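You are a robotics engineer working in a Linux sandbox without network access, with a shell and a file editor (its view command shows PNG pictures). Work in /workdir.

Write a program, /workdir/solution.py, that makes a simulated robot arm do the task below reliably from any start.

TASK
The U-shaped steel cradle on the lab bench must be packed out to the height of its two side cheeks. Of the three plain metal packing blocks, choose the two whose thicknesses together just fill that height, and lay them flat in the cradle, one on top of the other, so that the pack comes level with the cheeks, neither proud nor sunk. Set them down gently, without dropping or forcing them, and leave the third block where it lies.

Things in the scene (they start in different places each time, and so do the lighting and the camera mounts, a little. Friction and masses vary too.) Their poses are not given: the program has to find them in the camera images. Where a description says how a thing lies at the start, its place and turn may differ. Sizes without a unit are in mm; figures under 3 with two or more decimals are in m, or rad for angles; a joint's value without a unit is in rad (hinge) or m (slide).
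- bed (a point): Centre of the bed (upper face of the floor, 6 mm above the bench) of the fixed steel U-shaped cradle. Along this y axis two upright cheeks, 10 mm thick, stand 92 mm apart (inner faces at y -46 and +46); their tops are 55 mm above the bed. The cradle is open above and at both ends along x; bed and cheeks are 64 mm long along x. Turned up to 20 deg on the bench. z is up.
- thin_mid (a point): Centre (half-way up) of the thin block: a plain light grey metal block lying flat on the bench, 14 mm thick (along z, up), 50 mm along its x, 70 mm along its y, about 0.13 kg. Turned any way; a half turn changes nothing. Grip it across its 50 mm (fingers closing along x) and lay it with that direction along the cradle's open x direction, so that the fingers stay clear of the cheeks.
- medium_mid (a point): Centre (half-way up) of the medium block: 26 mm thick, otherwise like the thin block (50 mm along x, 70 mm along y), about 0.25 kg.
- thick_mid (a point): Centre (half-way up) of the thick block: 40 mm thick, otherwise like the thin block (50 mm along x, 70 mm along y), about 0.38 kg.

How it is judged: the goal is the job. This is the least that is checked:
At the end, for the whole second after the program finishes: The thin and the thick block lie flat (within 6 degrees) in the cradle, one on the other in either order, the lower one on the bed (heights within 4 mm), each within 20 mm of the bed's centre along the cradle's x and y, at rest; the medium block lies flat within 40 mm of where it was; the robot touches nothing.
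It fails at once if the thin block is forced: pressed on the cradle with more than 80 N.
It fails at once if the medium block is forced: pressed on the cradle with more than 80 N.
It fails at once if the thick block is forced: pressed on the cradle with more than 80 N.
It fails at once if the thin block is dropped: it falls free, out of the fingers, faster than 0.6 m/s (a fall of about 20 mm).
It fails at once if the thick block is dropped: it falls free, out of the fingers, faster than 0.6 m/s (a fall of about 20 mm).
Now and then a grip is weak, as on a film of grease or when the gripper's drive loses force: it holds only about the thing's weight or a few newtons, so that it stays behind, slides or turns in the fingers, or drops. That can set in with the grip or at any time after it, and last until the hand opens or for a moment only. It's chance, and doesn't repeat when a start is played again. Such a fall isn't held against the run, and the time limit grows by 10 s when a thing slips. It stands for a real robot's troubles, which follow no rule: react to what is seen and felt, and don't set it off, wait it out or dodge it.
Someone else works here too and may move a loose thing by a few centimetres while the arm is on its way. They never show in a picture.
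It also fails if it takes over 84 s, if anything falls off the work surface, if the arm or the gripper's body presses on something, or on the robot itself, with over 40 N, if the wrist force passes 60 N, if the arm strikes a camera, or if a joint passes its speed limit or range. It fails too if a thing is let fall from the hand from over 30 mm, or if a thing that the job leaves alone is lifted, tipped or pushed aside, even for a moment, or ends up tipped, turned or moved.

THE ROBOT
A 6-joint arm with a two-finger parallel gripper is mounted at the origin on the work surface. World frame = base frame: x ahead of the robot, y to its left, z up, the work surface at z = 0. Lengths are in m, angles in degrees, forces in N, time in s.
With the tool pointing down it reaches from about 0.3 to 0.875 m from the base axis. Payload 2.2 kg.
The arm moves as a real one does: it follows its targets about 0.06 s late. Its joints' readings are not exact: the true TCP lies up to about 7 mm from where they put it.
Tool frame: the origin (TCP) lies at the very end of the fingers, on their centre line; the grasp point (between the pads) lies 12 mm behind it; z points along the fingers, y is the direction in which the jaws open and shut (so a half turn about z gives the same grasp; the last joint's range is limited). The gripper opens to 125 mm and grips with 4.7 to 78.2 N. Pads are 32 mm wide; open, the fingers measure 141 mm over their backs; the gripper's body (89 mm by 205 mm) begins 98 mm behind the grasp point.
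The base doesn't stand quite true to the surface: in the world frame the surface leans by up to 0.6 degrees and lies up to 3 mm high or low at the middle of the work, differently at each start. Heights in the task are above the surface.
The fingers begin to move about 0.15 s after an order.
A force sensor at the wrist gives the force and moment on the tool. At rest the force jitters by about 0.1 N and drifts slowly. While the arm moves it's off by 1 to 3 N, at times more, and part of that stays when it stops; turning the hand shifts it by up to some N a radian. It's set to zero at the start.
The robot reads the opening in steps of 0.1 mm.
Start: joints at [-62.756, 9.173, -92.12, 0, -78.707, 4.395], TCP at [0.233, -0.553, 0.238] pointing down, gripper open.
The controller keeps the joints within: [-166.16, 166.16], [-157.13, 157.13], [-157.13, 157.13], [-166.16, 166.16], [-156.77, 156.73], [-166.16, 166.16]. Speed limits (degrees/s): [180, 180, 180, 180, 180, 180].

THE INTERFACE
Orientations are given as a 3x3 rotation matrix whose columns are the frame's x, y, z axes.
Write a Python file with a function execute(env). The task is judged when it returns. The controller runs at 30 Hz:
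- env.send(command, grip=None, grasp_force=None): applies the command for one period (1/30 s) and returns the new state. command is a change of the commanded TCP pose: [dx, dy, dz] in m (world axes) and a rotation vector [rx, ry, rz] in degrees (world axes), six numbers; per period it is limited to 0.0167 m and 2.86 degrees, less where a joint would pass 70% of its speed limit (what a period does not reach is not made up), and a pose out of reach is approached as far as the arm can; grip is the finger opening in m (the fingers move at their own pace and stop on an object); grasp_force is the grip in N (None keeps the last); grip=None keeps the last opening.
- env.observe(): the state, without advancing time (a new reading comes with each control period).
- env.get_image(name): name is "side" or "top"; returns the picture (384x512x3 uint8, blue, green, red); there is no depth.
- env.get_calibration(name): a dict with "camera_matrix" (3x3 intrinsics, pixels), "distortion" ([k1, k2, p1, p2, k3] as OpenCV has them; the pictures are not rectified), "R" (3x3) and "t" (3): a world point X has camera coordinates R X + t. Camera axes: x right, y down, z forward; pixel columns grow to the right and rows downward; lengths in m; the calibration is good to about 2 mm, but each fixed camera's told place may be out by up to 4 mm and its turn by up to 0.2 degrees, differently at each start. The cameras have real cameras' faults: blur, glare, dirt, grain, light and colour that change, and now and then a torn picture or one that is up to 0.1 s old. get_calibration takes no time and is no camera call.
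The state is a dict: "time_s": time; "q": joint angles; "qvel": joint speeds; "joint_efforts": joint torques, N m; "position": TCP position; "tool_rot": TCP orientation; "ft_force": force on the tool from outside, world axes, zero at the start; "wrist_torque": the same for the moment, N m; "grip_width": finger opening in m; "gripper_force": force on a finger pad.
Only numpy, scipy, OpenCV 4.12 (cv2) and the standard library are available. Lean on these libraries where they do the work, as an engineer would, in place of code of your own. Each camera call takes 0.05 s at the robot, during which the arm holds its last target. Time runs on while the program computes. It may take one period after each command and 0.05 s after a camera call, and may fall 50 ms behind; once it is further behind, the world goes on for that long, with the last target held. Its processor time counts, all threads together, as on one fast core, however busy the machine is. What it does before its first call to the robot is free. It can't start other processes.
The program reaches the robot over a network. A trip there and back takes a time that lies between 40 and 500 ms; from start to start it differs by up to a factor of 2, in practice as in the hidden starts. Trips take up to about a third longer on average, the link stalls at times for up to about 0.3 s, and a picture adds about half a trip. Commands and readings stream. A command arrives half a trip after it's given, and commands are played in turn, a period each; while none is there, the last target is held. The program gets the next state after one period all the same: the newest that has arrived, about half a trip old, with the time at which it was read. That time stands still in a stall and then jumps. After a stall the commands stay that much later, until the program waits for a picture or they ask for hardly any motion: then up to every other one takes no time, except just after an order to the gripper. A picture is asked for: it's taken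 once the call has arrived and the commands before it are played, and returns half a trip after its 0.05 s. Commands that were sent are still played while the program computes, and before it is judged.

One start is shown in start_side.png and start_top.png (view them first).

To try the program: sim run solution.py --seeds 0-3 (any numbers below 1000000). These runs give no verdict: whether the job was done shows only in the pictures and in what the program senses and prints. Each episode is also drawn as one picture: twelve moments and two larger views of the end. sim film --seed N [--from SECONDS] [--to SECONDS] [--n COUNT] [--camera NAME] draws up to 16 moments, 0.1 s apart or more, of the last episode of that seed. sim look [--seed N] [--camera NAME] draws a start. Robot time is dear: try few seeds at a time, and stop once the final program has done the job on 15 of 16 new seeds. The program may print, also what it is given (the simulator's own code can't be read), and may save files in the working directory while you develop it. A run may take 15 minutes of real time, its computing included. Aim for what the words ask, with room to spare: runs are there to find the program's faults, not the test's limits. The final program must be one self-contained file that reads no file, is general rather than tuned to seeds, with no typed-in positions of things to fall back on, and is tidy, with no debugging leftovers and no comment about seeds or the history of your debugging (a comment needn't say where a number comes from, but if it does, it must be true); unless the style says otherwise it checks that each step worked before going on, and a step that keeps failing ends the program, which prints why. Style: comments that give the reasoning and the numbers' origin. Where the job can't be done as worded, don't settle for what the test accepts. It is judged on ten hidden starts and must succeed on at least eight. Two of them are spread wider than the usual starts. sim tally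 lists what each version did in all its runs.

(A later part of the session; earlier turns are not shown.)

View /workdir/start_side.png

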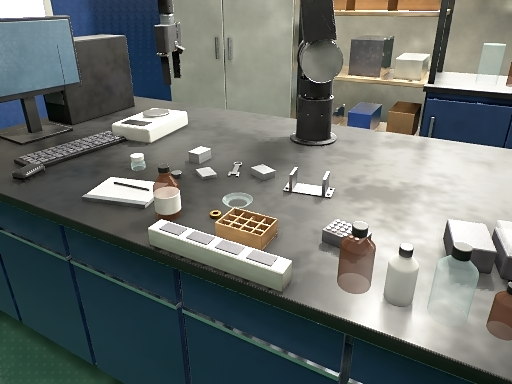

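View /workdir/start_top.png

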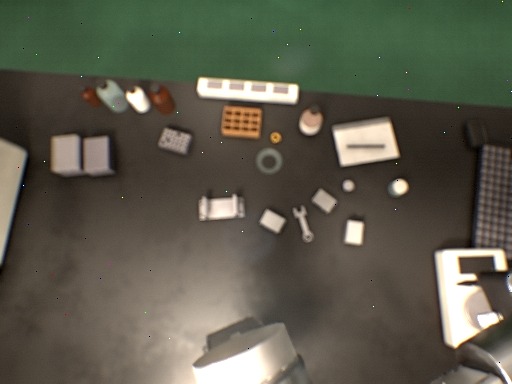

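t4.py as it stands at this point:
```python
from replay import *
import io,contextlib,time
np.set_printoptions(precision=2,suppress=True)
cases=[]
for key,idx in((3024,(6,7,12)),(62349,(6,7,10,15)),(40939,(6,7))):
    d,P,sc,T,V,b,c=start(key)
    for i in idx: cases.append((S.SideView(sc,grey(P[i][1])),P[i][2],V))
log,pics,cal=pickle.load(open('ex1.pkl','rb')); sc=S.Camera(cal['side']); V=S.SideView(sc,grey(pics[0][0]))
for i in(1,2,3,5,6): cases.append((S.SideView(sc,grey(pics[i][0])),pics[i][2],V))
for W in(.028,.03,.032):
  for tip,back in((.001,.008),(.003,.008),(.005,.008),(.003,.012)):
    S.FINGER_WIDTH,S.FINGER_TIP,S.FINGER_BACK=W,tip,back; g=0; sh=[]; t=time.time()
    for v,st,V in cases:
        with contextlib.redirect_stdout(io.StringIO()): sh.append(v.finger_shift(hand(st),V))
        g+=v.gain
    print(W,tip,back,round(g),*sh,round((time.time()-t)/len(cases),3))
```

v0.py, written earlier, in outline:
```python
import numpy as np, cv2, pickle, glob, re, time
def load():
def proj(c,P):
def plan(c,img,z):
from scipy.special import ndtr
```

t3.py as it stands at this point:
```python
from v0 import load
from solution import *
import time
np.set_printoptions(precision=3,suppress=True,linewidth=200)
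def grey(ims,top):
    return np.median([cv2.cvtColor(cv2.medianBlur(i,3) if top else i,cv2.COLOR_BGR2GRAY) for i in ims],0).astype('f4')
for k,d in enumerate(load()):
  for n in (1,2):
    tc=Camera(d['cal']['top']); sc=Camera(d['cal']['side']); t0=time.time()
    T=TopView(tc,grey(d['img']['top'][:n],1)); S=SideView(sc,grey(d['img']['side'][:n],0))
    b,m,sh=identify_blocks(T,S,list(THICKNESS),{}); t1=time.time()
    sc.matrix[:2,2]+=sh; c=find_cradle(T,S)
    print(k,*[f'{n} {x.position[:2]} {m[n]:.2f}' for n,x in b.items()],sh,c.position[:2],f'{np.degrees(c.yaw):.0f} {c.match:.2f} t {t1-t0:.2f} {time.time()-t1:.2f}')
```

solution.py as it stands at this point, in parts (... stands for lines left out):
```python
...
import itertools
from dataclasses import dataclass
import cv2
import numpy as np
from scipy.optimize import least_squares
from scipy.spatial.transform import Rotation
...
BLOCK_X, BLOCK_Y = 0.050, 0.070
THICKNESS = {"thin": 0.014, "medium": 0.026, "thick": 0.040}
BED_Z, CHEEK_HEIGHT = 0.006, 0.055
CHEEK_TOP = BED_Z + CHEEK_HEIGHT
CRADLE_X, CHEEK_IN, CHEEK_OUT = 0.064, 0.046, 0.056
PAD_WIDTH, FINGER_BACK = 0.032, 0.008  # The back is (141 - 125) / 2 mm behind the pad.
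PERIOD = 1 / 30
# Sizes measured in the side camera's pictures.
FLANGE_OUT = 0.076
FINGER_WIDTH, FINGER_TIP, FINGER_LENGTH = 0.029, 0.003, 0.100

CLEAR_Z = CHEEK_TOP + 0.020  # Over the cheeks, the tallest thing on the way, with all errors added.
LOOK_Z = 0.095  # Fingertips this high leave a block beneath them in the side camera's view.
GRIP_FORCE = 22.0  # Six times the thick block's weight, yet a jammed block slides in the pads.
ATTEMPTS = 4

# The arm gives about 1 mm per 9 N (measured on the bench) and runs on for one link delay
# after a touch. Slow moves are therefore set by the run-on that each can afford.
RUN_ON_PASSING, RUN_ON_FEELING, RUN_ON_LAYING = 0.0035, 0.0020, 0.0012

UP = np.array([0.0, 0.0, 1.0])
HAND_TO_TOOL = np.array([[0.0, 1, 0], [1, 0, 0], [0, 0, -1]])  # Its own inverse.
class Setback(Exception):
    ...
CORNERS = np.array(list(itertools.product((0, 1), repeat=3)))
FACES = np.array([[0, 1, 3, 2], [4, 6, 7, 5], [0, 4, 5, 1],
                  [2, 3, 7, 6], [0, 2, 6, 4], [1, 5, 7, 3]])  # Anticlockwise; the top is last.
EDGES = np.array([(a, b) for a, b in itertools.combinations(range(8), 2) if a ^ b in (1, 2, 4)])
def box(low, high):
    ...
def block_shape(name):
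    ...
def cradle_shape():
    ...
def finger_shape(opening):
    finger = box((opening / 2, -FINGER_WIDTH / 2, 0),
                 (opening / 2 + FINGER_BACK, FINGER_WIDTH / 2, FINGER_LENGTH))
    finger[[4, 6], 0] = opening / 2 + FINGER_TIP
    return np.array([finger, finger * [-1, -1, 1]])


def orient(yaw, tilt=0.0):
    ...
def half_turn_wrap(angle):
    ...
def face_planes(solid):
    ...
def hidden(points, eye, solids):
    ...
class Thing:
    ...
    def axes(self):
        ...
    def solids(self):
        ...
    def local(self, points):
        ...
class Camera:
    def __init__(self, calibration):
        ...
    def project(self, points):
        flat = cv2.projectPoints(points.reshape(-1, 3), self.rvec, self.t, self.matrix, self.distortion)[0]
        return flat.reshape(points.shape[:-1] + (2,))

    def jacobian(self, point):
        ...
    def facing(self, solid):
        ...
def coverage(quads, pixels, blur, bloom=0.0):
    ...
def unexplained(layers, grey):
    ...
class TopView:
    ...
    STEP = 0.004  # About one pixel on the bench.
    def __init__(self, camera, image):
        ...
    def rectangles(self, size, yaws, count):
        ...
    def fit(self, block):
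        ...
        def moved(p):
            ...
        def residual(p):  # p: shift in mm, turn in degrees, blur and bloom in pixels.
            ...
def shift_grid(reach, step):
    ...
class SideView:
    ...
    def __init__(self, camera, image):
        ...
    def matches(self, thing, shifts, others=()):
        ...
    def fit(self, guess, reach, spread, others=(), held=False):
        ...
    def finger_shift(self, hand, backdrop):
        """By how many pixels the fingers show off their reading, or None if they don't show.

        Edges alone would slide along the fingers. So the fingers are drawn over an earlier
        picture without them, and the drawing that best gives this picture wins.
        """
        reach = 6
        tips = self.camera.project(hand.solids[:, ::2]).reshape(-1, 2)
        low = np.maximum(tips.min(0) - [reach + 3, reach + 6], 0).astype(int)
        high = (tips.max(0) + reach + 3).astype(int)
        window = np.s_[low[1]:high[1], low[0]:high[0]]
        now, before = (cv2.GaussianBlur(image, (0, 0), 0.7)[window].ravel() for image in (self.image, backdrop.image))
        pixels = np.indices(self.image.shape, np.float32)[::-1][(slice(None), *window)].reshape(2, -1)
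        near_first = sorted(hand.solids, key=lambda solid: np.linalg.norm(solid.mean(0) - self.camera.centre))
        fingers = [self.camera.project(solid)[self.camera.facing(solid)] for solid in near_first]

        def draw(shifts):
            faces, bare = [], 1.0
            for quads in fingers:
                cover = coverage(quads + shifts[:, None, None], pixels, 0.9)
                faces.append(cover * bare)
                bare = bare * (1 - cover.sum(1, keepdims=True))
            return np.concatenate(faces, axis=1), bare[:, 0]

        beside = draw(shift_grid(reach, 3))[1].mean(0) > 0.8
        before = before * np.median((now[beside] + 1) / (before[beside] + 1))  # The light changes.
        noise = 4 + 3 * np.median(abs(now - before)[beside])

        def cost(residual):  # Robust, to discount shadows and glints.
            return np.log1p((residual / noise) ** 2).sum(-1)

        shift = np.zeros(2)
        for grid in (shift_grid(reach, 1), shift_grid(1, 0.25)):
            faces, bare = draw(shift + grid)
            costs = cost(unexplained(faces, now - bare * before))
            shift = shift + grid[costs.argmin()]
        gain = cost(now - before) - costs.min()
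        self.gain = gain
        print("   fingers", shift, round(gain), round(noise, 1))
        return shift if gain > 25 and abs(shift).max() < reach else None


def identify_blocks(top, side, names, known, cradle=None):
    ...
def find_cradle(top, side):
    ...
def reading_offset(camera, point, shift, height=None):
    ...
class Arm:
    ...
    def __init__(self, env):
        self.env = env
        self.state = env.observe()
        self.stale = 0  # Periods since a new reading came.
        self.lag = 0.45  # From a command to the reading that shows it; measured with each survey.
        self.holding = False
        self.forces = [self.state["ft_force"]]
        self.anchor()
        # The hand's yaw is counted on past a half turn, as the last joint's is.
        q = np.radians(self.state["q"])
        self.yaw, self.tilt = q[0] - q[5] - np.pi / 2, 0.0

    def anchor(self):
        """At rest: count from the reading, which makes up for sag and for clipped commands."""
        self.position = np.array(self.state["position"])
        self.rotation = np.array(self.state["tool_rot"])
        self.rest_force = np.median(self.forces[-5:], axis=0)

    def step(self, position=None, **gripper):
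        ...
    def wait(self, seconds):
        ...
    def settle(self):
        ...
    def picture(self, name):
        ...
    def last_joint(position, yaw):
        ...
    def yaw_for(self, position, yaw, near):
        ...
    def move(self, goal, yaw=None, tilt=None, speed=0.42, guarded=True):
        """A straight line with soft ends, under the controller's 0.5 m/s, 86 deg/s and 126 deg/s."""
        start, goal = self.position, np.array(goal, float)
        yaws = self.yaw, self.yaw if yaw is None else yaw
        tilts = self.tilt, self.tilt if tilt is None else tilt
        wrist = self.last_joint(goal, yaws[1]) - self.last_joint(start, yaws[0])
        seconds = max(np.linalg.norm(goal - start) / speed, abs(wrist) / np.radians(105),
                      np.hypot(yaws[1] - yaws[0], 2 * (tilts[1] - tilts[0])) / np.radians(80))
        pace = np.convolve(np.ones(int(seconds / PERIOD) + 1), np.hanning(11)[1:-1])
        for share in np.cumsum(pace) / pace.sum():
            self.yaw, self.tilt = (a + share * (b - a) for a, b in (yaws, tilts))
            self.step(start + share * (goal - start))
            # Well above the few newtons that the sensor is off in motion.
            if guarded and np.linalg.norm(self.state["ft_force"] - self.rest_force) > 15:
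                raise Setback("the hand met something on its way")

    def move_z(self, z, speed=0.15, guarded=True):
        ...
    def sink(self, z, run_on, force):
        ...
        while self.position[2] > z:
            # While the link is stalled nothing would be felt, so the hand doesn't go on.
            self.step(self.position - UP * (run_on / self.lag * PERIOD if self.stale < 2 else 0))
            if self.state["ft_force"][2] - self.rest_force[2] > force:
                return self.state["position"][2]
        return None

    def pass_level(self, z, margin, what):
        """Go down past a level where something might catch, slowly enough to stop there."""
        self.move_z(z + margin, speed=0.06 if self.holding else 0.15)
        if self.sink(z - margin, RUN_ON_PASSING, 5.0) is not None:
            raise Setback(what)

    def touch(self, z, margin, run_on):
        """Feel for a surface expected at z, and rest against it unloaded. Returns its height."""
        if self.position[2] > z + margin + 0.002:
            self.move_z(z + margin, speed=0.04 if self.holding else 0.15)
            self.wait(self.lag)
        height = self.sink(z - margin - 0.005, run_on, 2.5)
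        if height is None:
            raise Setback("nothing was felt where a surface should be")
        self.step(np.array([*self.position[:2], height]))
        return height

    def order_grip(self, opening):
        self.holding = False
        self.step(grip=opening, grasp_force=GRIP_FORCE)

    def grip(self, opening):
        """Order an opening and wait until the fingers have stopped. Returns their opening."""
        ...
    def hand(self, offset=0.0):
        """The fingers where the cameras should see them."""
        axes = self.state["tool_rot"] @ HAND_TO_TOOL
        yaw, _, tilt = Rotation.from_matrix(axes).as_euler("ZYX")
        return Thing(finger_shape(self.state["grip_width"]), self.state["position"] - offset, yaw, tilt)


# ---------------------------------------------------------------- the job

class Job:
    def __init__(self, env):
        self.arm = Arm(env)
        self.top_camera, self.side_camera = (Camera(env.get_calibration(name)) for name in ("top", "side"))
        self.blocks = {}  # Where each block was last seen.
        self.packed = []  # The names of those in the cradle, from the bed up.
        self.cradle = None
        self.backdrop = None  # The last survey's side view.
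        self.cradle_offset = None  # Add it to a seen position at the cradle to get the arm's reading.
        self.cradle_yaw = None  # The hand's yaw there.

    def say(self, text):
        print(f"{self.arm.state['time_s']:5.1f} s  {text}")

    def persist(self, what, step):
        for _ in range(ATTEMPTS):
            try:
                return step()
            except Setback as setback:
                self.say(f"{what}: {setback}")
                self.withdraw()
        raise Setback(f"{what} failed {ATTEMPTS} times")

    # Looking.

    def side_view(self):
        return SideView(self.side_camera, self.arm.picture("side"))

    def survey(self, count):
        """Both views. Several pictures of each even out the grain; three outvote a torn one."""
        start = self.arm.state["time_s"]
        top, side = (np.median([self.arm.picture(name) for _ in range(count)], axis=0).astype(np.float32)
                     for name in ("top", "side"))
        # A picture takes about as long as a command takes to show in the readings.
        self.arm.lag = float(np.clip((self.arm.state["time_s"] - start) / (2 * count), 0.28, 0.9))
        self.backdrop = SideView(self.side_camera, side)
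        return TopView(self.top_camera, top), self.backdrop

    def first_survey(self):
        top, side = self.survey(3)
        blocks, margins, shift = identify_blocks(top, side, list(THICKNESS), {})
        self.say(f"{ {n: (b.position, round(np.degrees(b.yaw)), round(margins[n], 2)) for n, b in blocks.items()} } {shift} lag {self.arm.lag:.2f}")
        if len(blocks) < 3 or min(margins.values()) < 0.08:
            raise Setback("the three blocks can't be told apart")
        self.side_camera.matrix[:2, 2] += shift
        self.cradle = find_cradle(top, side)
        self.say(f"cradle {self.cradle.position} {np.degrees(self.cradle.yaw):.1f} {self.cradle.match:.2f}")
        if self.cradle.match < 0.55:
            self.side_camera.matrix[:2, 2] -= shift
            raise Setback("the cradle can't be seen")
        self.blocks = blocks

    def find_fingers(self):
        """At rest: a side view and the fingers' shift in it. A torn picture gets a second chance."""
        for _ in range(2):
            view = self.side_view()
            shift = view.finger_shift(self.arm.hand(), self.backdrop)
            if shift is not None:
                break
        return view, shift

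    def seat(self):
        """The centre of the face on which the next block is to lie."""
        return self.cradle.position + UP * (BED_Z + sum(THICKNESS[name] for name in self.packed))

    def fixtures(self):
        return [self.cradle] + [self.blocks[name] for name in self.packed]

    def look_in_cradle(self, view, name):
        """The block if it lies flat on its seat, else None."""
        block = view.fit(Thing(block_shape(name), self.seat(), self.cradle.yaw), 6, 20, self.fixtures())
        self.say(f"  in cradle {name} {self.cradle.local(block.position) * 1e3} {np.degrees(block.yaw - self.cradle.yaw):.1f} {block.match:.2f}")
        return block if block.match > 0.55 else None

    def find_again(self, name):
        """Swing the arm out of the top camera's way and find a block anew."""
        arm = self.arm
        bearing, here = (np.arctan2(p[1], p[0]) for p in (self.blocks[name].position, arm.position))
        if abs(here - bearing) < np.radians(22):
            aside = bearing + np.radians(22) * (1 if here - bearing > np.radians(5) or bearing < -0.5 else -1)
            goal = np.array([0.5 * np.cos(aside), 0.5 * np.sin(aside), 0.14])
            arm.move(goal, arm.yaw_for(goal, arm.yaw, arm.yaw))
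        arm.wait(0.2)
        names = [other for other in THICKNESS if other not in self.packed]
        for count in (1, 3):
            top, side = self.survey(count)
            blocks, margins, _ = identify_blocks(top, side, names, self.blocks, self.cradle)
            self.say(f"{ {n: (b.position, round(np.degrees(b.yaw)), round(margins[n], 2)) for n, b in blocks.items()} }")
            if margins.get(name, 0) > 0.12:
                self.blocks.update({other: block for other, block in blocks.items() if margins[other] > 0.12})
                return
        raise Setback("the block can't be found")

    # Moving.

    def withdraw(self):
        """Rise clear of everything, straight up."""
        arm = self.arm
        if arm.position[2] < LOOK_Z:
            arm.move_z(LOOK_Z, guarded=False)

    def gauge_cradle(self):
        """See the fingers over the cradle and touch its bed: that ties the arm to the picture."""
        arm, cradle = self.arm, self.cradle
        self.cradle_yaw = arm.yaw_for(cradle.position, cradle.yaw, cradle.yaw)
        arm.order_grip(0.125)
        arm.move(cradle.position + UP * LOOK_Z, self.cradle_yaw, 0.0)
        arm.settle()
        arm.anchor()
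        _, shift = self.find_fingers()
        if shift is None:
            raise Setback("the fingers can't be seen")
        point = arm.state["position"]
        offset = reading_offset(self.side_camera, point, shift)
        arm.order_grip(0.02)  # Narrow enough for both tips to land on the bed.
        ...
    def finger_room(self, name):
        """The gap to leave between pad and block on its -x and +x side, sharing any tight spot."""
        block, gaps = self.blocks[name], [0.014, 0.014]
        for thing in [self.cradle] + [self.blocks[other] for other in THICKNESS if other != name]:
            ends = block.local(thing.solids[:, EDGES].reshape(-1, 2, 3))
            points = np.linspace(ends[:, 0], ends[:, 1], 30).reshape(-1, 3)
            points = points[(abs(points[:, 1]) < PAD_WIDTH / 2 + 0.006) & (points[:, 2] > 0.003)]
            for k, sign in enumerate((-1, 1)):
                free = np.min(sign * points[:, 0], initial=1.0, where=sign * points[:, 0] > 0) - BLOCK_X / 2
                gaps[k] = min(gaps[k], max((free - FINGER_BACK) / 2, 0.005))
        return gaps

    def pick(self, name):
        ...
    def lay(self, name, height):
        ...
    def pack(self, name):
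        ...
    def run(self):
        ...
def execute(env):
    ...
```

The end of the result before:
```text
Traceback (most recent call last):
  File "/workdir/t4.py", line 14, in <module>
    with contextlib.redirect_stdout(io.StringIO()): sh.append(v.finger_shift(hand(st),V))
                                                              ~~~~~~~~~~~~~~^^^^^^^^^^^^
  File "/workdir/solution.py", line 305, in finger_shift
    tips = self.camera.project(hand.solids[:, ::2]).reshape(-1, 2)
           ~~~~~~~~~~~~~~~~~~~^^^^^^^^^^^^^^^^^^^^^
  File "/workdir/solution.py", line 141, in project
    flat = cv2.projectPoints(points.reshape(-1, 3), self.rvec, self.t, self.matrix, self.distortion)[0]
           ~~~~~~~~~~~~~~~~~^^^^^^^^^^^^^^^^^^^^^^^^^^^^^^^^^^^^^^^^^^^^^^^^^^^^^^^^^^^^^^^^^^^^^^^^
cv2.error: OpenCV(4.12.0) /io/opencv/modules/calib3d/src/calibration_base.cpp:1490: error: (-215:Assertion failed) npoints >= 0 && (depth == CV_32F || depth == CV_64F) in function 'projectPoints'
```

```bash
cd /workdir; sed -i 's/cv2.projectPoints(points.reshape(-1, 3), self.rvec/cv2.projectPoints(points.reshape(-1, 3).copy(), self.rvec/' solution.py; python3 t4.py
```

```text
0.028 0.001 0.008 12560 [-2.   -1.25] [-1.5 -1. ] [-2.   -0.75] [-0.5 -1. ] [ 0.25 -2.25] [ 0.25 -2.25] [ 0.75 -1.75] [-3.25 -0.75] [-3.25 -1.  ] [-2.75 -0.25] [-2.5   1.25] [-1.5 -1. ] [-1.5 -1.5] [-1.5 -1.5] 0.037
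0.028 0.003 0.008 13418 [-2.   -1.25] [-1.5 -1. ] [-1.75 -0.25] [-0.5 -1.5] [ 0.25 -2.25] [ 0.25 -2.25] [ 0.5 -2. ] [-3. -1.] [-1.5 -1.5] [-2.5 -0.5] [-2.5  1. ] [-1.5 -1. ] [-1.5 -1.5] [-1.5  -1.25] 0.033
0.028 0.005 0.008 14358 [-1.5 -1. ] [-1.5 -1. ] [-2. -1.] [-0.5  -1.75] [ 0.25 -2.25] [ 0.25 -2.25] [ 0.5  -2.25] [-2.75 -1.5 ] [-2.5 -1.5] [-2.5  -0.75] [-2.25  0.75] [-1.5 -1. ] [-2.5  -1.75] [-1.5  -1.25] 0.034
0.028 0.003 0.012 13887 [-1.75 -1.25] [-1.5  -0.75] [-1.75 -0.25] [-0.5 -1.5] [ 0.25 -2.25] [ 0.25 -2.25] [ 0.5 -2. ] [-2.5 -1. ] [-2.5 -1. ] [-2.5 -0.5] [-2.  1.] [-1.5 -1. ] [-2.5  -1.75] [-1.5  -1.25] 0.033
0.03 0.001 0.008 12917 [-3.    0.25] [-1.5  -0.75] [-1.75 -0.5 ] [ 0. -1.] [ 0.5  -2.25] [ 0.25 -2.25] [-0.5 -2. ] [-3.25 -0.75] [-3.25 -1.  ] [-2.5  -0.25] [-1.75  1.25] [-1.75 -1.  ] [-2.  -1.5] [-1.25 -1.25] 0.035
0.03 0.003 0.008 13896 [-2.75 -0.25] [-1.5 -1. ] [-1.75 -0.5 ] [ 0.  -1.5] [ 0.5  -2.25] [ 0.25 -2.25] [ 0.75 -2.25] [-3. -1.] [-2.75 -1.25] [-2.25 -0.5 ] [-1.75  1.  ] [-1.75 -1.  ] [-2.75 -1.75] [-1.25 -1.25] 0.038
0.03 0.005 0.008 14606 [-2.25 -1.25] [-1.5 -1. ] [-2. -1.] [ 0.   -1.75] [ 0.5  -2.25] [ 0.5 -2.5] [ 0.75 -2.25] [-2.75 -1.5 ] [-2.5  -1.75] [-2.25 -0.75] [-1.75  1.  ] [-1.5 -1. ] [-1.5 -1.5] [-1.25 -1.25] 0.038
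0.03 0.003 0.012 14315 [-2.25 -1.25] [-1.5  -0.75] [-1.75 -0.25] [ 0.  -1.5] [ 0.25 -2.25] [ 0.25 -2.25] [ 0.5 -2. ] [-2.5 -1. ] [-2.5  -1.25] [-2.  -0.5] [-1.5  1. ] [-1.5 -1. ] [-1.5 -1.5] [-1.25 -1.25] 0.038
0.032 0.001 0.008 13122 [-2.75  0.25] [-1.75 -0.75] [-1.75 -0.5 ] [ 0. -1.] [ 0.5  -2.25] [ 0.5  -2.25] [-0.5 -2. ] [-3.25 -0.75] [-3.   -0.75] [-2.25 -0.25] [-2.    1.25] [-2.5  -0.75] [-2.75 -1.75] [-1.25 -1.25] 0.034
0.032 0.003 0.008 13969 [-2.5  -1.25] [-1.5 -1. ] [-1.75 -0.5 ] [ 0.25 -1.5 ] [ 0.5  -2.25] [ 0.5 -2.5] [ 0.75 -2.25] [-2.75 -1.25] [-2.75 -1.5 ] [-2.  -0.5] [-1.75  1.  ] [-1.75 -1.  ] [-1.75 -1.5 ] [-1.25 -1.25] 0.037
0.032 0.005 0.008 14672 [-2.25 -1.25] [-1.5 -1. ] [-1.75 -0.75] [ 0.25 -1.75] [ 0.25 -2.25] [ 0.5 -2.5] [ 0.75 -2.25] [-2.5 -1.5] [-2.25 -1.75] [-1.75 -0.75] [-1.75  1.  ] [-1.5  -1.25] [-1.75 -1.5 ] [-1.75 -1.25] 0.04
0.032 0.003 0.012 14306 [-2.   -1.25] [-1.5 -1. ] [-1.75 -0.5 ] [ 0.25 -1.5 ] [ 0.25 -2.25] [ 0.5 -2.5] [ 0.75 -2.  ] [-2.5  -1.25] [-2.25 -1.75] [-1.75 -0.5 ] [-1.5  1. ] [-1.5 -1. ] [-1.75 -1.5 ] [-1.5  -1.25] 0.038
```

```bash
cd /workdir; cat > t5.py <<'E'
from v0 import load
import pickle,glob,cv2,numpy as np
sets=[(f'd{k}{n}',d['img'][n]) for k,d in enumerate(load()) for n in('top','side')]
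for f in glob.glob('runs/*.pkl'):
    P=pickle.load(open(f,'rb'))['pics']; sets+=[(f+n,[p[1] for p in P if p[0]==n]) for n in('top','side')]
tot=0
for nm,ims in sets:
    g=[cv2.cvtColor(i,cv2.COLOR_BGR2GRAY).astype('f4') for i in ims]
    for i in range(1,len(g)):
        tot+=1
        sh=[cv2.phaseCorrelate(cv2.GaussianBlur(g[0][r:r+48],(0,0),1),cv2.GaussianBlur(g[i][r:r+48],(0,0),1),cv2.createHanningWindow((512,48),cv2.CV_32F)) for r in range(0,384,48)]
        s=np.array([x[0] for x in sh])
        if 'side' in nm and abs(s[2:]).max()>.3 or 'top' in nm and abs(s[1:4]).max()>1.: print(nm,i,np.round(s.T,1).tolist())
print(tot)
E
python3 t5.py
```

```text
87
```

```bash
cd /workdir; cat > p2.py <<'E'
s=open('solution.py').read()
s=s.replace("FINGER_WIDTH, FINGER_TIP, FINGER_LENGTH = 0.029, 0.003, 0.100","FINGER_TIP, FINGER_LENGTH = 0.005, 0.100")
s=s.replace("FINGER_WIDTH / 2","PAD_WIDTH / 2")
s=s.replace("        self.gain = gain\n","")
s=s.replace('''            # Well above the few newtons that the sensor is off in motion.
            if guarded and np.linalg.norm(self.state["ft_force"] - self.rest_force) > 15:
''','''            # A stall of the link jolts the wrist by up to 15 N, but briefly: the median hides it.
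            if guarded and np.linalg.norm(np.median(self.forces[-5:], axis=0) - self.rest_force) > 12:
''')
a=s.index('    def pass_level'); b=s.index('    def touch')
s=s[:a]+'''    def catches_at(self, z, margin):
        """Go down past a level slowly enough to stop there. Returns whether something caught."""
        if self.position[2] > z + margin + 0.002:
            self.move_z(z + margin, speed=0.06 if self.holding else 0.15)
        return self.sink(z - margin, RUN_ON_PASSING, 5.0) is not None

'''+s[b:]
s=s.replace('''        """Feel for a surface expected at z, and rest against it unloaded. Returns its height."""
        if self.position[2] > z + margin + 0.002:
            self.move_z(z + margin, speed=0.04 if self.holding else 0.15)
            self.wait(self.lag)
''','''        """Feel for a surface expected at z, and rest against it unloaded. Returns its height."""
        if self.position[2] > z + margin + 0.004:
            self.move_z(z + margin, speed=0.04 if self.holding else 0.15)
            self.wait(self.lag)  # Braking shows as a few newtons.
''')
s=s.replace('''        self.forces = [self.state["ft_force"]]
''','''        self.forces = [self.state["ft_force"]]
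''')
a=s.index('# ---------------------------------------------------------------- the job')
s=s[:a]+'''# ---------------------------------------------------------------- the job

class Job:
    def __init__(self, env):
        self.arm = Arm(env)
        self.top_camera, self.side_camera = (Camera(env.get_calibration(name)) for name in ("top", "side"))
        self.cradle = None
        self.blocks = {}  # Where each block was last seen.
        self.packed = []  # The names of those in the cradle, from the bed up.
        self.backdrop = None  # The last survey's side view.
        self.fresh = False  # Whether the blocks have been surveyed since the hand last went down.
        self.cradle_yaw = None  # The hand's yaw at the cradle.
        self.cradle_offset = None  # Add it to a seen position at the cradle to get the arm's reading.
        self.grip_height = None  # Of the fingertips above the held block's underside.
        self.pick_spot = None  # Where the held block lay, in the arm's readings, and the hand's yaw.
        self.nudge = 0.0  # Along the cradle's y, away from a cheek that a block has met.

    def say(self, text):
        print(f"{self.arm.state['time_s']:5.1f} s  {text}")

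    def run(self):
        # 40 + 14 = 54 mm against the cheeks' 55; the other pairs give 40 and 66. The thicker
        # goes in first, so that the fingertips stay well above the bed.
        pair = min(itertools.combinations(THICKNESS, 2),
                   key=lambda names: abs(sum(map(THICKNESS.get, names)) - CHEEK_HEIGHT))
        self.persist("looking over the bench", self.first_survey, pair)
        self.persist("gauging the cradle", self.gauge_cradle)
        for name in sorted(pair, key=THICKNESS.get, reverse=True):
            self.persist(f"packing the {name} block", self.pack, name)
        self.say("done: both blocks lie in the cradle")

    def persist(self, what, step, *arguments):
        for _ in range(ATTEMPTS):
            try:
                return step(*arguments)
            except Setback as setback:
                self.say(f"{what}: {setback}")
            self.withdraw()
        raise Setback(f"{what} failed {ATTEMPTS} times")

    def withdraw(self):
        """Rise straight up, clear of everything; a block lost on the way changes nothing in that."""
        arm = self.arm
        while arm.position[2] < LOOK_Z - 0.001:
            try:
                arm.move_z(LOOK_Z, guarded=False)
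            except Setback as setback:
                self.say(str(setback))

    # Looking.

    def side_view(self):
        return SideView(self.side_camera, self.arm.picture("side"))

    def survey(self, count):
        """Both views. Several pictures of each even out the grain; three outvote a torn one."""
        views, seconds = [], []
        for name in ("top", "side"):
            pictures = []
            for _ in range(count):
                pictures.append(self.arm.picture(name))
                seconds.append(self.arm.state["time_s"])
            views.append(np.median(pictures, axis=0).astype(np.float32))
        if count > 1:  # A picture takes about as long as a command takes to show in the readings.
            self.arm.lag = float(np.clip(np.median(np.diff(seconds)), 0.3, 0.9))
        self.backdrop = SideView(self.side_camera, views[1])
        return TopView(self.top_camera, views[0]), self.backdrop

    def first_survey(self, wanted):
        top, side = self.survey(3)
        blocks, margins, shift = identify_blocks(top, side, list(THICKNESS), {})
        self.say(f"{ {n: (b.position, round(np.degrees(b.yaw)), round(float(margins[n]), 2)) for n, b in blocks.items()} } {shift} lag {self.arm.lag:.2f}")  # DEV
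        if any(margins.get(name, 0) < SURE for name in wanted):
            raise Setback("the blocks can't be told apart")
        cradle = find_cradle(top, side)
        if cradle.match < IN_VIEW:
            raise Setback("the cradle can't be seen")
        # From here on the side camera agrees with the top one; the cradle is refitted to suit.
        self.side_camera.matrix[:2, 2] += shift
        self.cradle, self.blocks, self.fresh = side.fit(cradle, 6, 0), blocks, True
        self.say(f"cradle {self.cradle.position} {np.degrees(self.cradle.yaw):.1f} {self.cradle.match:.2f}")  # DEV

    def find_again(self, name):
        """Swing the arm out of the top camera's way and find a block on the bench anew."""
        arm = self.arm
        # The forearm hides about 20 degrees of bearing to either side. A lost block lies
        # between its old place and the hand, so the hand swings on beyond both.
        bearing, here = (np.arctan2(p[1], p[0]) for p in (self.blocks[name].position, arm.position))
        aside = max(bearing, here) + np.radians(22)
        if self.fresh or here - bearing < np.radians(22):
            goal = np.array([0.5 * np.cos(aside), 0.5 * np.sin(aside), 0.15])
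            arm.move(goal, arm.yaw_for(goal, arm.yaw, arm.yaw), 0.0)
        arm.wait(0.2)
        names = [other for other in THICKNESS if other not in self.packed]
        for count in (1, 3):
            top, side = self.survey(count)
            blocks, margins, _ = identify_blocks(top, side, names, self.blocks, self.cradle)
            self.say(f"{ {n: (b.position, round(np.degrees(b.yaw)), round(float(margins[n]), 2)) for n, b in blocks.items()} }")  # DEV
            if margins.get(name, 0) > SURE:
                self.blocks.update({other: block for other, block in blocks.items() if margins[other] > SURE})
                return
        raise Setback("the block isn't to be seen lying flat")

    def seat(self):
        """The centre of the face on which the next block is to lie."""
        return self.cradle.position + UP * (BED_Z + sum(THICKNESS[name] for name in self.packed))

    def fixtures(self):
        return [self.cradle] + [self.blocks[name] for name in self.packed]

'''
open('part.txt','w').write(s)
E
echo
```

```bash
cd /workdir; cat > p3.py <<'E'
exec(open('p2.py').read())
s=open('part.txt').read()
a=s.index('    def find_again'); b=s.index('    def seat(self)')
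s=s[:a]+'''    def find_on_bench(self, name):
        """Find a block anew, with the arm out of the top camera's way."""
        arm = self.arm
        # The forearm hides up to 22 degrees of bearing to either side. A block that was lost
        # lies between its old place and the hand, so the hand swings on beyond both.
        bearing, here = (np.arctan2(p[1], p[0]) for p in (self.blocks[name].position, arm.position))
        if name in self.gripped or here - bearing < np.radians(22):
            aside = max(bearing, here) + np.radians(22)
            aside = min(aside, np.radians(55))  # Already clear of the whole work area.
            goal = np.array([0.5 * np.cos(aside), 0.5 * np.sin(aside), 0.15])
            arm.move(goal, arm.yaw_for(goal, arm.yaw, arm.yaw), 0.0)
            arm.wait(0.2)
        names = [other for other in THICKNESS if other not in self.packed]
        for count in (1, 3):
            top, side = self.survey(count)
            blocks, margins, _ = identify_blocks(top, side, names, self.blocks, self.cradle)
            self.say(f"{ {n: (b.position, round(np.degrees(b.yaw)), round(float(margins[n]), 2)) for n, b in blocks.items()} }")  # DEV
            if margins.get(name, 0) > SURE:
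                self.blocks.update({other: block for other, block in blocks.items() if margins[other] > SURE})
                return
        raise Setback("the block isn't to be seen lying flat")

    def find_in_cradle(self, name):
        """The block if it lies flat on its seat, else None."""
        self.arm.wait(0.2)
        view = self.side_view()
        others = [*self.fixtures(), self.arm.hand(self.cradle_offset)]
        block = view.fit(Thing(block_shape(name), self.seat(), self.cradle.yaw), 7, 30, others)
        # The cradle's own edges match in part, so the match must be new since the survey.
        before = self.backdrop.matches(block, shift_grid(0.5, 0.5), others).max()
        self.say(f"  in cradle {name} {self.cradle.local(block.position) * 1e3} {np.degrees(block.yaw - self.cradle.yaw):.1f} {block.match:.2f} was {before:.2f}")  # DEV
        return block if block.match > max(IN_VIEW, before + 0.15) else None

    def find_in_hand(self, name):
        """At rest over the cradle: the fingers, and the block between them or None."""
        for spread in (30, 85):
            view = self.side_view()
            hand = self.arm.hand(self.cradle_offset)
            guess = Thing(block_shape(name), hand.position - UP * self.grip_height, hand.yaw)
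            held = view.fit(guess, 12, spread, [hand, *self.fixtures()], held=True)
            self.say(f"  held {hand.local(held.position) * 1e3} tilt {np.degrees(held.tilt):.1f} match {held.match:.2f}")  # DEV
            if held.match > IN_VIEW + 0.1:
                break
        return hand, held if held.match > IN_VIEW else None

    def find_fingers(self):
        """At rest: a side view and the fingers' shift in it."""
        view = self.side_view()
        return view, view.finger_shift(self.arm.hand(), self.backdrop)

'''+s[b:]
s=s.replace('''        self.fresh = False  # Whether the blocks have been surveyed since the hand last went down.
''','''        self.fresh = False  # Whether the first survey still holds.
        self.gripped = set()  # The blocks that the fingers have closed on.
        self.doubted = None  # Where a block last seemed to have been moved from.
''')
s=s.replace('''ATTEMPTS = 4
''','''ATTEMPTS = 5
IN_VIEW = 0.55  # The least edge match of a thing that is really there; see SideView.matches.
SURE = 0.1  # The least lead of a block's name over any other reading; 0.2 to 0.9 are usual.
''')
s=s.replace("CLEAR_Z = CHEEK_TOP + 0.020  # Over the cheeks, the tallest thing on the way, with all errors added.","CLEAR_Z = CHEEK_TOP + 0.028  # A carried block clears the cheeks even if it has sagged in the grip.")
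s=s.replace('''        self.forces = [self.state["ft_force"]]
''','''        self.forces = [self.state["ft_force"]]
''')
s=s.replace('''        self.rest_force = np.median(self.forces[-5:], axis=0)
''','''        self.rest_force = np.median(self.forces[-5:], axis=0)
        self.rest_torque = np.array(self.state["wrist_torque"])
''')
s=s.replace('''    def order_grip''','''    def contact_side(self):
        """+1 or -1: on which side of the fingertips, along the hand's y, something pushes up."""
        force = self.state["ft_force"] - self.rest_force
        # The sensor's origin is about 0.3 m above the fingertips (from a touch on the bench).
        torque = self.state["wrist_torque"] - self.rest_torque + np.cross(0.3 * UP, force)
        return np.sign(torque @ orient(self.yaw)[:, 0])

    def order_grip''')
s+='''    def well_seated(self, block):
        """Whether a block in the cradle is over the bed and square; the cheeks confine its y."""
        return (abs(self.cradle.local(block.position)[0]) < 0.012
                and abs(half_turn_wrap(block.yaw - self.cradle.yaw)) < np.radians(12))

    # Handling.

    def gauge_cradle(self):
        """See the fingers over the cradle and touch its bed: that ties the arm to the picture."""
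        arm, cradle = self.arm, self.cradle
        self.cradle_yaw = arm.yaw_for(cradle.position, cradle.yaw, cradle.yaw)
        arm.order_grip(0.125)  # Wide, so that the near finger doesn't hide the far one.
        arm.move(cradle.position + UP * (LOOK_Z + 0.01), self.cradle_yaw, 0.0)
        arm.settle()
        arm.anchor()
        first, second = (self.find_fingers()[1] for _ in range(2))
        if first is None or second is None or np.linalg.norm(first - second) > 1.5:
            raise Setback("the fingers can't be made out")
        point, shift = arm.state["position"], (first + second) / 2
        offset = reading_offset(self.side_camera, point, shift)
        arm.order_grip(0.02)  # Narrow, so that both tips land on the bed.
        arm.move(cradle.position + offset + UP * (BED_Z + 0.008), speed=0.1)
        arm.wait(arm.lag)
        bed = arm.touch(BED_Z + offset[2], 0.008, RUN_ON_FEELING)
        self.cradle_offset = reading_offset(self.side_camera, point, shift, bed - BED_Z)
        self.say(f"  offset {offset * 1e3} -> {self.cradle_offset * 1e3}")  # DEV
        self.withdraw()

    def pack(self, name):
        """One try at getting a block onto its seat, from wherever the last try left it."""
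        if not self.arm.holding:
            # A block that slipped out over the cradle may have landed in it.
            block = self.find_in_cradle(name) if name in self.gripped and self.near_cradle() else None
            if block and self.well_seated(block):
                return self.note_packed(name, block)
            if block:
                self.blocks[name] = block
            elif not self.fresh:
                self.find_on_bench(name)
            self.fresh = False
            self.pick(name, from_cradle=block is not None)
        felt_flat = self.lay(name)
        block = self.find_in_cradle(name)
        if not (self.well_seated(block) if block else felt_flat):
            raise Setback("the block doesn't lie as it should")
        if not block:
            self.say(f"the {name} block was felt to seat, but the camera can't confirm it")
        self.note_packed(name, block or Thing(block_shape(name), self.seat(), self.cradle.yaw))

    def near_cradle(self):
        return np.linalg.norm((self.arm.position - self.cradle.position)[:2]) < 0.1

    def note_packed(self, name, block):
        self.blocks[name] = block
        self.packed.append(name)
        self.say(f"the {name} block is in the cradle")

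    def finger_room(self, name):
        """The gaps to leave between pad and block on its -x and +x side.

        14 mm cover the aiming error. Beside a neighbour, the finger goes midway in what room there is.
        """
        block, gaps = self.blocks[name], [0.014, 0.014]
        for thing in [self.cradle] + [thing for other, thing in self.blocks.items() if other != name]:
            ends = block.local(thing.solids[:, EDGES].reshape(-1, 2, 3))
            points = np.linspace(ends[:, 0], ends[:, 1], 30).reshape(-1, 3)
            points = points[(abs(points[:, 1]) < PAD_WIDTH / 2 + 0.006) & (points[:, 2] > 0.003)]
            for k, outward in enumerate((-points[:, 0], points[:, 0])):
                room = np.min(outward, initial=1.0, where=outward > 0) - BLOCK_X / 2 - FINGER_BACK
                gaps[k] = min(gaps[k], max(room / 2, 0.005))
        return gaps

    def aim_at(self, block):
        """Hovering over a block on the bench: what to add to its position to get the arm's reading."""
        view, shift = self.find_fingers()
        seen = self.backdrop.fit(block, 2, 0)
        match = view.matches(seen, shift_grid(0.5, 0.5)).max()
        self.say(f"  hover {seen.match:.2f} {match:.2f} {(seen.position - block.position) * 1e3} {np.degrees(seen.yaw - block.yaw):.1f}")  # DEV
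        # Someone may have moved the block. If a new survey has found it in the same place
        # already, it is only the hand's shadow that spoils the match.
        rechecked = self.doubted is not None and np.linalg.norm(self.doubted - block.position) < 0.004
        if match < 0.78 * seen.match and not rechecked:
            self.doubted = block.position
            raise Setback("the block is no longer where it was")
        if shift is not None and seen.match > IN_VIEW + 0.1:  # Count the fingers' shift from the block's.
            shift = shift - self.side_camera.project(seen.position) + self.side_camera.project(block.position)
        return reading_offset(self.side_camera, self.arm.state["position"], shift)

    def pick(self, name, from_cradle):
        """Grip a block across its 50 mm and lift it clear."""
        arm, block = self.arm, self.blocks[name]
        gaps = self.finger_room(name)
        arm.order_grip(BLOCK_X + sum(gaps))
        yaw = arm.yaw_for(block.position, block.yaw, self.cradle_yaw)
        arm.move(block.position * [1, 1, 0] + UP * LOOK_Z, yaw, 0.0)
        arm.settle()
        arm.anchor()
        base = block.position + (self.cradle_offset if from_cradle else self.aim_at(block))
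        base += block.axes[:, 0] * (gaps[1] - gaps[0]) / 2

        top = base[2] + THICKNESS[name]
        arm.move([*base[:2], top + 0.006], speed=0.15)
        if arm.catches_at(top, 0.005):
            raise Setback("a finger came down on something")
        # At 14 mm the pads cover the thick block's centre of mass and the tips clear flat
        # clutter. The thin block needs all the depth there is, so the bench is felt for first.
        thin = THICKNESS[name] < 0.02
        self.grip_height = 0.003 if thin else 0.014
        if thin and not from_cradle:
            z = base[2]  # DEV
            base[2] = arm.touch(base[2], 0.007, RUN_ON_FEELING)
            self.say(f"  bench {(base[2] - z) * 1e3:.1f} gaps {gaps}")  # DEV
        arm.move_z(base[2] + self.grip_height, speed=0.04, guarded=not thin)
        if not from_cradle:
            self.pick_spot = base, yaw

        self.gripped.add(name)
        width = arm.grip(0.0)
        if abs(width - BLOCK_X) > 0.003:
            arm.grip(BLOCK_X + sum(gaps))
            raise Setback(f"the fingers closed to {width * 1e3:.0f} mm")
        arm.holding = True  # From here on every step checks that the opening stays the block's.
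        arm.move_z(base[2] - block.position[2] + CLEAR_Z + self.grip_height)
        arm.wait(arm.lag)  # Let a block that stays behind show before setting off.

    def plan_set_down(self, hand, held, seat, yaw):
        """The hand's position and tilt at which the held block comes to rest flat on a seat."""
        if abs(held.tilt) < np.radians(6):  # Within what the picture can tell.
            held = Thing(held.shape, held.position, held.yaw)
        tilt = np.clip(-held.tilt, -np.radians(30), np.radians(30))  # The gripper's body stays clear.
        to_goal = orient(hand.yaw) @ orient(yaw, tilt).T
        corners, tips = ((points.reshape(-1, 3) - hand.position) @ to_goal
                         for points in (held.solids, hand.solids[:, ::2]))
        return seat - [*corners.mean(0)[:2], min(corners[:, 2].min(), tips[:, 2].min())], tilt

    def release(self):
        self.arm.grip(BLOCK_X + 0.02)
        self.withdraw()

    def put_back(self, name, hand, held):
        """Return a block that sits badly in the fingers to where it was picked up."""
        arm, (spot, yaw) = self.arm, self.pick_spot
        if held:
            (goal, tilt), margin = self.plan_set_down(hand, held, spot, yaw), 0.008
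        else:  # Unseen, it may hang anything up to 30 mm low.
            goal, tilt, margin = spot + UP * (self.grip_height + 0.015), 0.0, 0.018
        arm.move_z(arm.position[2] + 0.02)
        arm.move([*goal[:2], arm.position[2]], yaw, tilt, speed=0.3)
        arm.settle()
        arm.anchor()
        arm.touch(goal[2], margin, RUN_ON_FEELING)
        self.release()
        self.blocks[name] = Thing(block_shape(name), spot * [1, 1, 0], yaw)

    def lay(self, name):
        """Carry the held block to the cradle and set it down. Returns whether it was felt to seat."""
        arm, across = self.arm, self.cradle.axes[:, 1]
        over = self.cradle.position + self.cradle_offset + UP * (CLEAR_Z + self.grip_height)
        arm.move(over, self.cradle_yaw, 0.0, speed=0.35)
        arm.settle()
        arm.anchor()
        hand, held = self.find_in_hand(name)
        # An off-centre or tilted block is allowed for, as long as the fingers still clear the cheeks.
        if not held or abs(hand.local(held.solids[0].mean(0))[1]) + 0.05 * abs(held.tilt) > 0.018:
            self.put_back(name, hand, held)
            raise Setback("the block sat badly in the fingers and was put back")

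        seat = self.seat()
        goal, tilt = self.plan_set_down(hand, held, seat + self.cradle_offset + across * self.nudge, self.cradle_yaw)
        cheeks = goal[2] + CHEEK_TOP - seat[2]
        arm.move([*goal[:2], cheeks + 0.005], tilt=tilt, speed=0.06)
        if arm.catches_at(cheeks, 0.004):
            self.nudge -= 0.007 * arm.contact_side() * np.sign(across @ orient(arm.yaw)[:, 1])
            raise Setback("the block came down on a cheek")
        level = arm.touch(goal[2], 0.005, RUN_ON_LAYING)
        self.say(f"  level {(level - goal[2]) * 1e3:.1f}")  # DEV
        self.release()
        return abs(level - goal[2]) < 0.004


def execute(env):
    np.set_printoptions(precision=3, suppress=True)  # DEV
    job = Job(env)
    try:
        job.run()
    except Setback as setback:
        job.say(f"giving up: {setback}")
'''
s=s.replace('''round(noise, 1))
''','''round(noise, 1))  # DEV
''')
s=s.replace('''        arm = self.arm
        while arm.position[2] < LOOK_Z - 0.001:
            try:
                arm.move_z(LOOK_Z, guarded=False)''','''        arm = self.arm
        z = LOOK_Z + (0.02 if arm.holding else 0)
        while arm.position[2] < z - 0.001:
            try:
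                arm.move_z(z, speed=0.15 if arm.holding else 0.2, guarded=False)''')
open('work.py','w').write(s)
E
python3 p3.py; cat > mk.sh <<'E'
grep -v '# DEV$' work.py > solution.py; cat work.py rec.txt > dev.py
E
sh mk.sh; python3 t3.py | awk 'NR%2==0' | cut -c1-150; sim run dev.py --seeds 2-5
```

```text
0 thin [ 0.595 -0.101] 0.66 medium [0.498 0.009] 0.60 thick [ 0.502 -0.399] 0.60 [ 0.  -0.5] [0.505 0.279] -19 0.70 t 0.35 0.23
1 thin [ 0.53  -0.027] 0.38 medium [ 0.456 -0.23 ] 0.38 thick [ 0.677 -0.104] 0.59 [-2.5  0.5] [0.597 0.263] 17 0.78 t 0.30 0.27
2 thin [ 0.557 -0.235] 0.53 medium [ 0.46  -0.237] 0.53 thick [ 0.516 -0.046] 0.53 [1.  1.5] [0.572 0.161] -16 0.75 t 0.33 0.27
3 thin [ 0.543 -0.363] 0.34 medium [ 0.645 -0.147] 0.53 thick [ 0.482 -0.106] 0.52 [0.5 1. ] [0.449 0.179] 4 0.65 t 0.31 0.18
4 thin [ 0.529 -0.131] 0.41 medium [ 0.319 -0.124] 0.41 thick [ 0.66 -0.07] 0.54 [-1.  0.] [0.532 0.175] -16 0.75 t 0.35 0.25
5 thin [ 0.682 -0.118] 0.63 medium [ 0.442 -0.021] 0.51 thick [ 0.387 -0.356] 0.59 [-1.5  1. ] [0.443 0.323] -8 0.72 t 0.33 0.23
6 thin [ 0.539 -0.236] 0.32 medium [ 0.429 -0.239] 0.32 thick [0.561 0.072] 0.47 [1. 0.] [0.457 0.276] -5 0.81 t 0.35 0.27
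7 thin [ 0.475 -0.216] 0.76 medium [ 0.67  -0.152] 0.53 thick [ 0.419 -0.071] 0.74 [-0.5  0. ] [0.535 0.249] -10 0.73 t 0.35 0.27
8 thin [ 0.666 -0.037] 0.60 medium [ 0.409 -0.311] 0.48 thick [ 0.436 -0.072] 0.48 [ 0.  -0.5] [0.469 0.257] 12 0.75 t 0.30 0.25
9 thin [ 0.543 -0.122] 0.55 medium [ 0.636 -0.147] 0.50 thick [ 0.455 -0.222] 0.51 [0.  0.5] [0.629 0.151] 12 0.80 t 0.37 0.27
10 thin [ 0.543 -0.13 ] 0.46 medium [ 0.436 -0.258] 0.46 thick [0.574 0.004] 0.62 [-1.5  0.5] [0.579 0.155] -14 0.77 t 0.36 0.27
11 thin [ 0.555 -0.235] 0.27 medium [ 0.448 -0.001] 0.21 thick [ 0.539 -0.058] 0.15 [-2.5  2. ] [0.46  0.258] -19 0.77 t 0.37 0.27
12 thin [0.517 0.037] 0.39 medium [ 0.408 -0.31 ] 0.35 thick [ 0.678 -0.073] 0.31 [-2.5 -1. ] [0.509 0.357] -11 0.67 t 0.40 0.27
13 thin [ 0.497 -0.007] 0.51 medium [ 0.643 -0.128] 0.40 thick [ 0.545 -0.18 ] 0.40 [-0.5 -1.5] [0.502 0.255] -10 0.73 t 0.35 0.29
seed 2: ran (50.57 s, 1.07 s of it while the program computed)
  peaks (forces smoothed over 0.04 s; joint_speed as a share of its limit): {'wrist_N': 12.46, 'joint_speed': 0.29}; upsets: ['thin was moved 19 mm at 14.1 s']
  printed:
      2.4 s  {'thin': (array([ 0.557, -0.235,  0.   ]), 153, 0.53), 'medium': (array([ 0.46 , -0.237,  0.   ]), 155, 0.53), 'thick': (array([ 0.516, -0.046,  0.   ]), 151, 0.54)} [1.  1.5] lag 0.42
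      2.4 s  cradle [0.572 0.161 0.   ] -16.0 0.75
       fingers [-2.5 -1.5] 1355 7.8
       fingers [-2.5 -1.5] 1387 7.9
     10.6 s    offset [-1.547  6.903 -3.307] -> [-1.174  7.32  -3.197]
       fingers [-2.25 -1.75] 682 8.0
     13.4 s    hover 0.92 0.90 [ 0.442 -0.683  0.   ] -1.0
     20.4 s    held [  0.     -2.818 -14.213] tilt -2.0 match 0.84
     26.6 s    level -0.3
     28.7 s    in cradle thick [5.07 5.55 6.  ] 1.0 0.92 was 0.62
     28.7 s  the thick block is in the cradle
     29.6 s  {'thin': (array([ 0.573, -0.244,  0.   ]), 153, 0.54), 'medium': (array([ 0.46 , -0.238,  0.   ]), 154, 0.68)}
       fingers [-2.25 -2.  ] 344 16.1
     32.3 s    hover 0.64 0.64 [2.017 0.637 0.   ] 3.0
     36.8 s    bench 0.3 gaps [0.014, 0.014]
     41.9 s    held [ 0.     1.037 -4.186] tilt -1.0 match 0.79
     47.1 s    level -1.1
     49.1 s    in cradle thin [ 0.757  3.581 46.   ] 2.0 0.87 was 0.36
     49.1 s  the thin block is in the cradle
     49.1 s  done: both blocks lie in the cradle
    key 40939
seed 3: ran (46.64 s, 0.86 s of it while the program computed)
  peaks (forces smoothed over 0.04 s; joint_speed as a share of its limit): {'wrist_N': 14.19, 'joint_speed': 0.31}; upsets: ['thin was moved 25 mm at 10.8 s']
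  printed:
      1.8 s  {'thin': (array([ 0.543, -0.363,  0.   ]), 100, 0.32), 'medium': (array([ 0.644, -0.147,  0.   ]), 20, 0.52), 'thick': (array([ 0.482, -0.106,  0.   ]), 160, 0.52)} [0.5 1. ] lag 0.32
      1.8 s  cradle [0.449 0.179 0.   ] 4.0 0.64
       fingers [-0.5  -2.25] 275 18.9
       fingers [-0.25 -2.25] 253 19.5
      9.0 s    offset [ 1.643  2.216 -6.021] -> [ 2.625  2.655 -5.836]
       fingers [-2.   -2.25] 483 17.0
     11.8 s    hover 0.96 0.95 [1.339 1.896 0.   ] -2.0
     18.2 s    held [  0.     -1.339 -18.393] tilt 0.0 match 0.85
     24.1 s    level -3.0
     26.1 s    in cradle thick [8.653 2.89  6.   ] -1.0 0.98 was 0.41
     26.1 s  the thick block is in the cradle
     26.8 s  {'thin': (array([ 0.53 , -0.341,  0.   ]), 99, 0.37), 'medium': (array([ 0.644, -0.148,  0.   ]), 20, 0.88)}
       fingers [-1.25 -0.5 ] 574 25.7
     29.4 s    hover 0.54 0.54 [-11.984 -16.378   0.   ] -3.0
     33.6 s    bench -5.0 gaps [0.014, 0.014]
     38.7 s    held [ 0.     0.953 -5.32 ] tilt -1.0 match 0.72
     43.3 s    level -2.9
     45.2 s    in cradle thin [11.035  3.665 46.   ] 1.0 0.82 was 0.43
     45.2 s  the thin block is in the cradle
     45.2 s  done: both blocks lie in the cradle
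    key 1934
seed 4: ran (48.85 s, 1.12 s of it while the program computed)
  peaks (forces smoothed over 0.04 s; joint_speed as a share of its limit): {'wrist_N': 15.63, 'joint_speed': 0.32}
  printed:
      2.3 s  {'thin': (array([ 0.529, -0.131,  0.   ]), 136, 0.42), 'medium': (array([ 0.319, -0.124,  0.   ]), 13, 0.42), 'thick': (array([ 0.66, -0.07,  0.  ]), 97, 0.53)} [-1.  -0.5] lag 0.40
      2.3 s  cradle [0.534 0.176 0.   ] -16.0 0.75
       fingers [-1.5 -0.5] 558 57.2
       fingers [-1.5  -0.75] 544 59.5
     10.6 s    offset [-1.108  3.986 -1.438] -> [-0.263  4.503 -1.067]
       fingers [-1.  -0.5] 846 19.5
     13.6 s    hover 0.75 0.65 [3.979 2.962 0.   ] 1.0
     20.5 s    held [ -0.      0.887 -12.953] tilt -2.0 match 0.70
     26.3 s    level -0.4
     28.4 s    in cradle thick [0.389 4.148 6.   ] 3.0 0.70 was 0.54
     28.4 s  the thick block is in the cradle
     29.2 s  {'thin': (array([ 0.529, -0.131,  0.   ]), 136, 0.71), 'medium': (array([ 0.319, -0.124,  0.   ]), 13, 0.6)}
       fingers [-0.5 -0.5] 404 17.8
     31.6 s    hover 0.80 0.80 [2.505 3.819 0.   ] -2.0
     35.5 s    bench 2.9 gaps [0.014, 0.014]
     40.4 s    held [ 0.     3.738 -3.413] tilt -1.0 match 0.75
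     45.4 s    level -0.6
     47.4 s    in cradle thin [ 1.296  1.097 46.   ] -1.0 0.65 was 0.39
     47.4 s  the thin block is in the cradle
     47.4 s  done: both blocks lie in the cradle
    key 14483
seed 5: ran (54.28 s, 0.98 s of it while the program computed)
  peaks (forces smoothed over 0.04 s; joint_speed as a share of its limit): {'wrist_N': 12.77, 'joint_speed': 0.37}
  printed:
      2.6 s  {'thin': (array([ 0.682, -0.118,  0.   ]), 153, 0.63), 'medium': (array([ 0.442, -0.021,  0.   ]), 3, 0.49), 'thick': (array([ 0.387, -0.356,  0.   ]), 165, 0.57)} [-1.5  1. ] lag 0.46
      2.6 s  cradle [0.443 0.322 0.   ] -8.0 0.72
       fingers [-0.75 -1.75] 1715 9.8
       fingers [-0.75 -1.75] 1670 9.8
     11.2 s    offset [ 1.152  2.828 -4.274] -> [ 6.884  4.278 -1.797]
       fingers [-0.5  -1.75] 724 15.5
     14.9 s    hover 0.80 0.79 [4.708 2.463 0.   ] 1.0
     23.4 s    held [ -0.      2.273 -13.406] tilt -2.0 match 0.74
     29.6 s    level 0.5
     31.6 s    in cradle thick [5.127 3.845 6.   ] 3.0 0.88 was 0.50
     31.6 s  the thick block is in the cradle
     32.5 s  {'thin': (array([ 0.682, -0.118,  0.   ]), 153, 0.77), 'medium': (array([ 0.442, -0.021,  0.   ]), 3, 0.65)}
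       fingers [-1.75 -2.5 ] 408 27.8
     35.5 s    hover 0.85 0.83 [-0.701  1.337  0.   ] -1.0
     40.2 s    bench 1.0 gaps [0.014, 0.014]
     45.6 s    held [ 0.     1.152 -6.703] tilt 0.0 match 0.74
     50.8 s    level -0.3
     52.8 s    in cradle thin [ 2.289  2.574 46.   ] 0.0 0.72 was 0.47
     52.8 s  the thin block is in the cradle
     52.8 s  done: both blocks lie in the cradle
    key 2452
seed 2 drawn, picture: /workdir/pics/film_22_2.png
seed 3 drawn, picture: /workdir/pics/film_22_3.png
seed 4 drawn, picture: /workdir/pics/film_22_4.png
seed 5 drawn, picture: /workdir/pics/film_22_5.png
4 run
```

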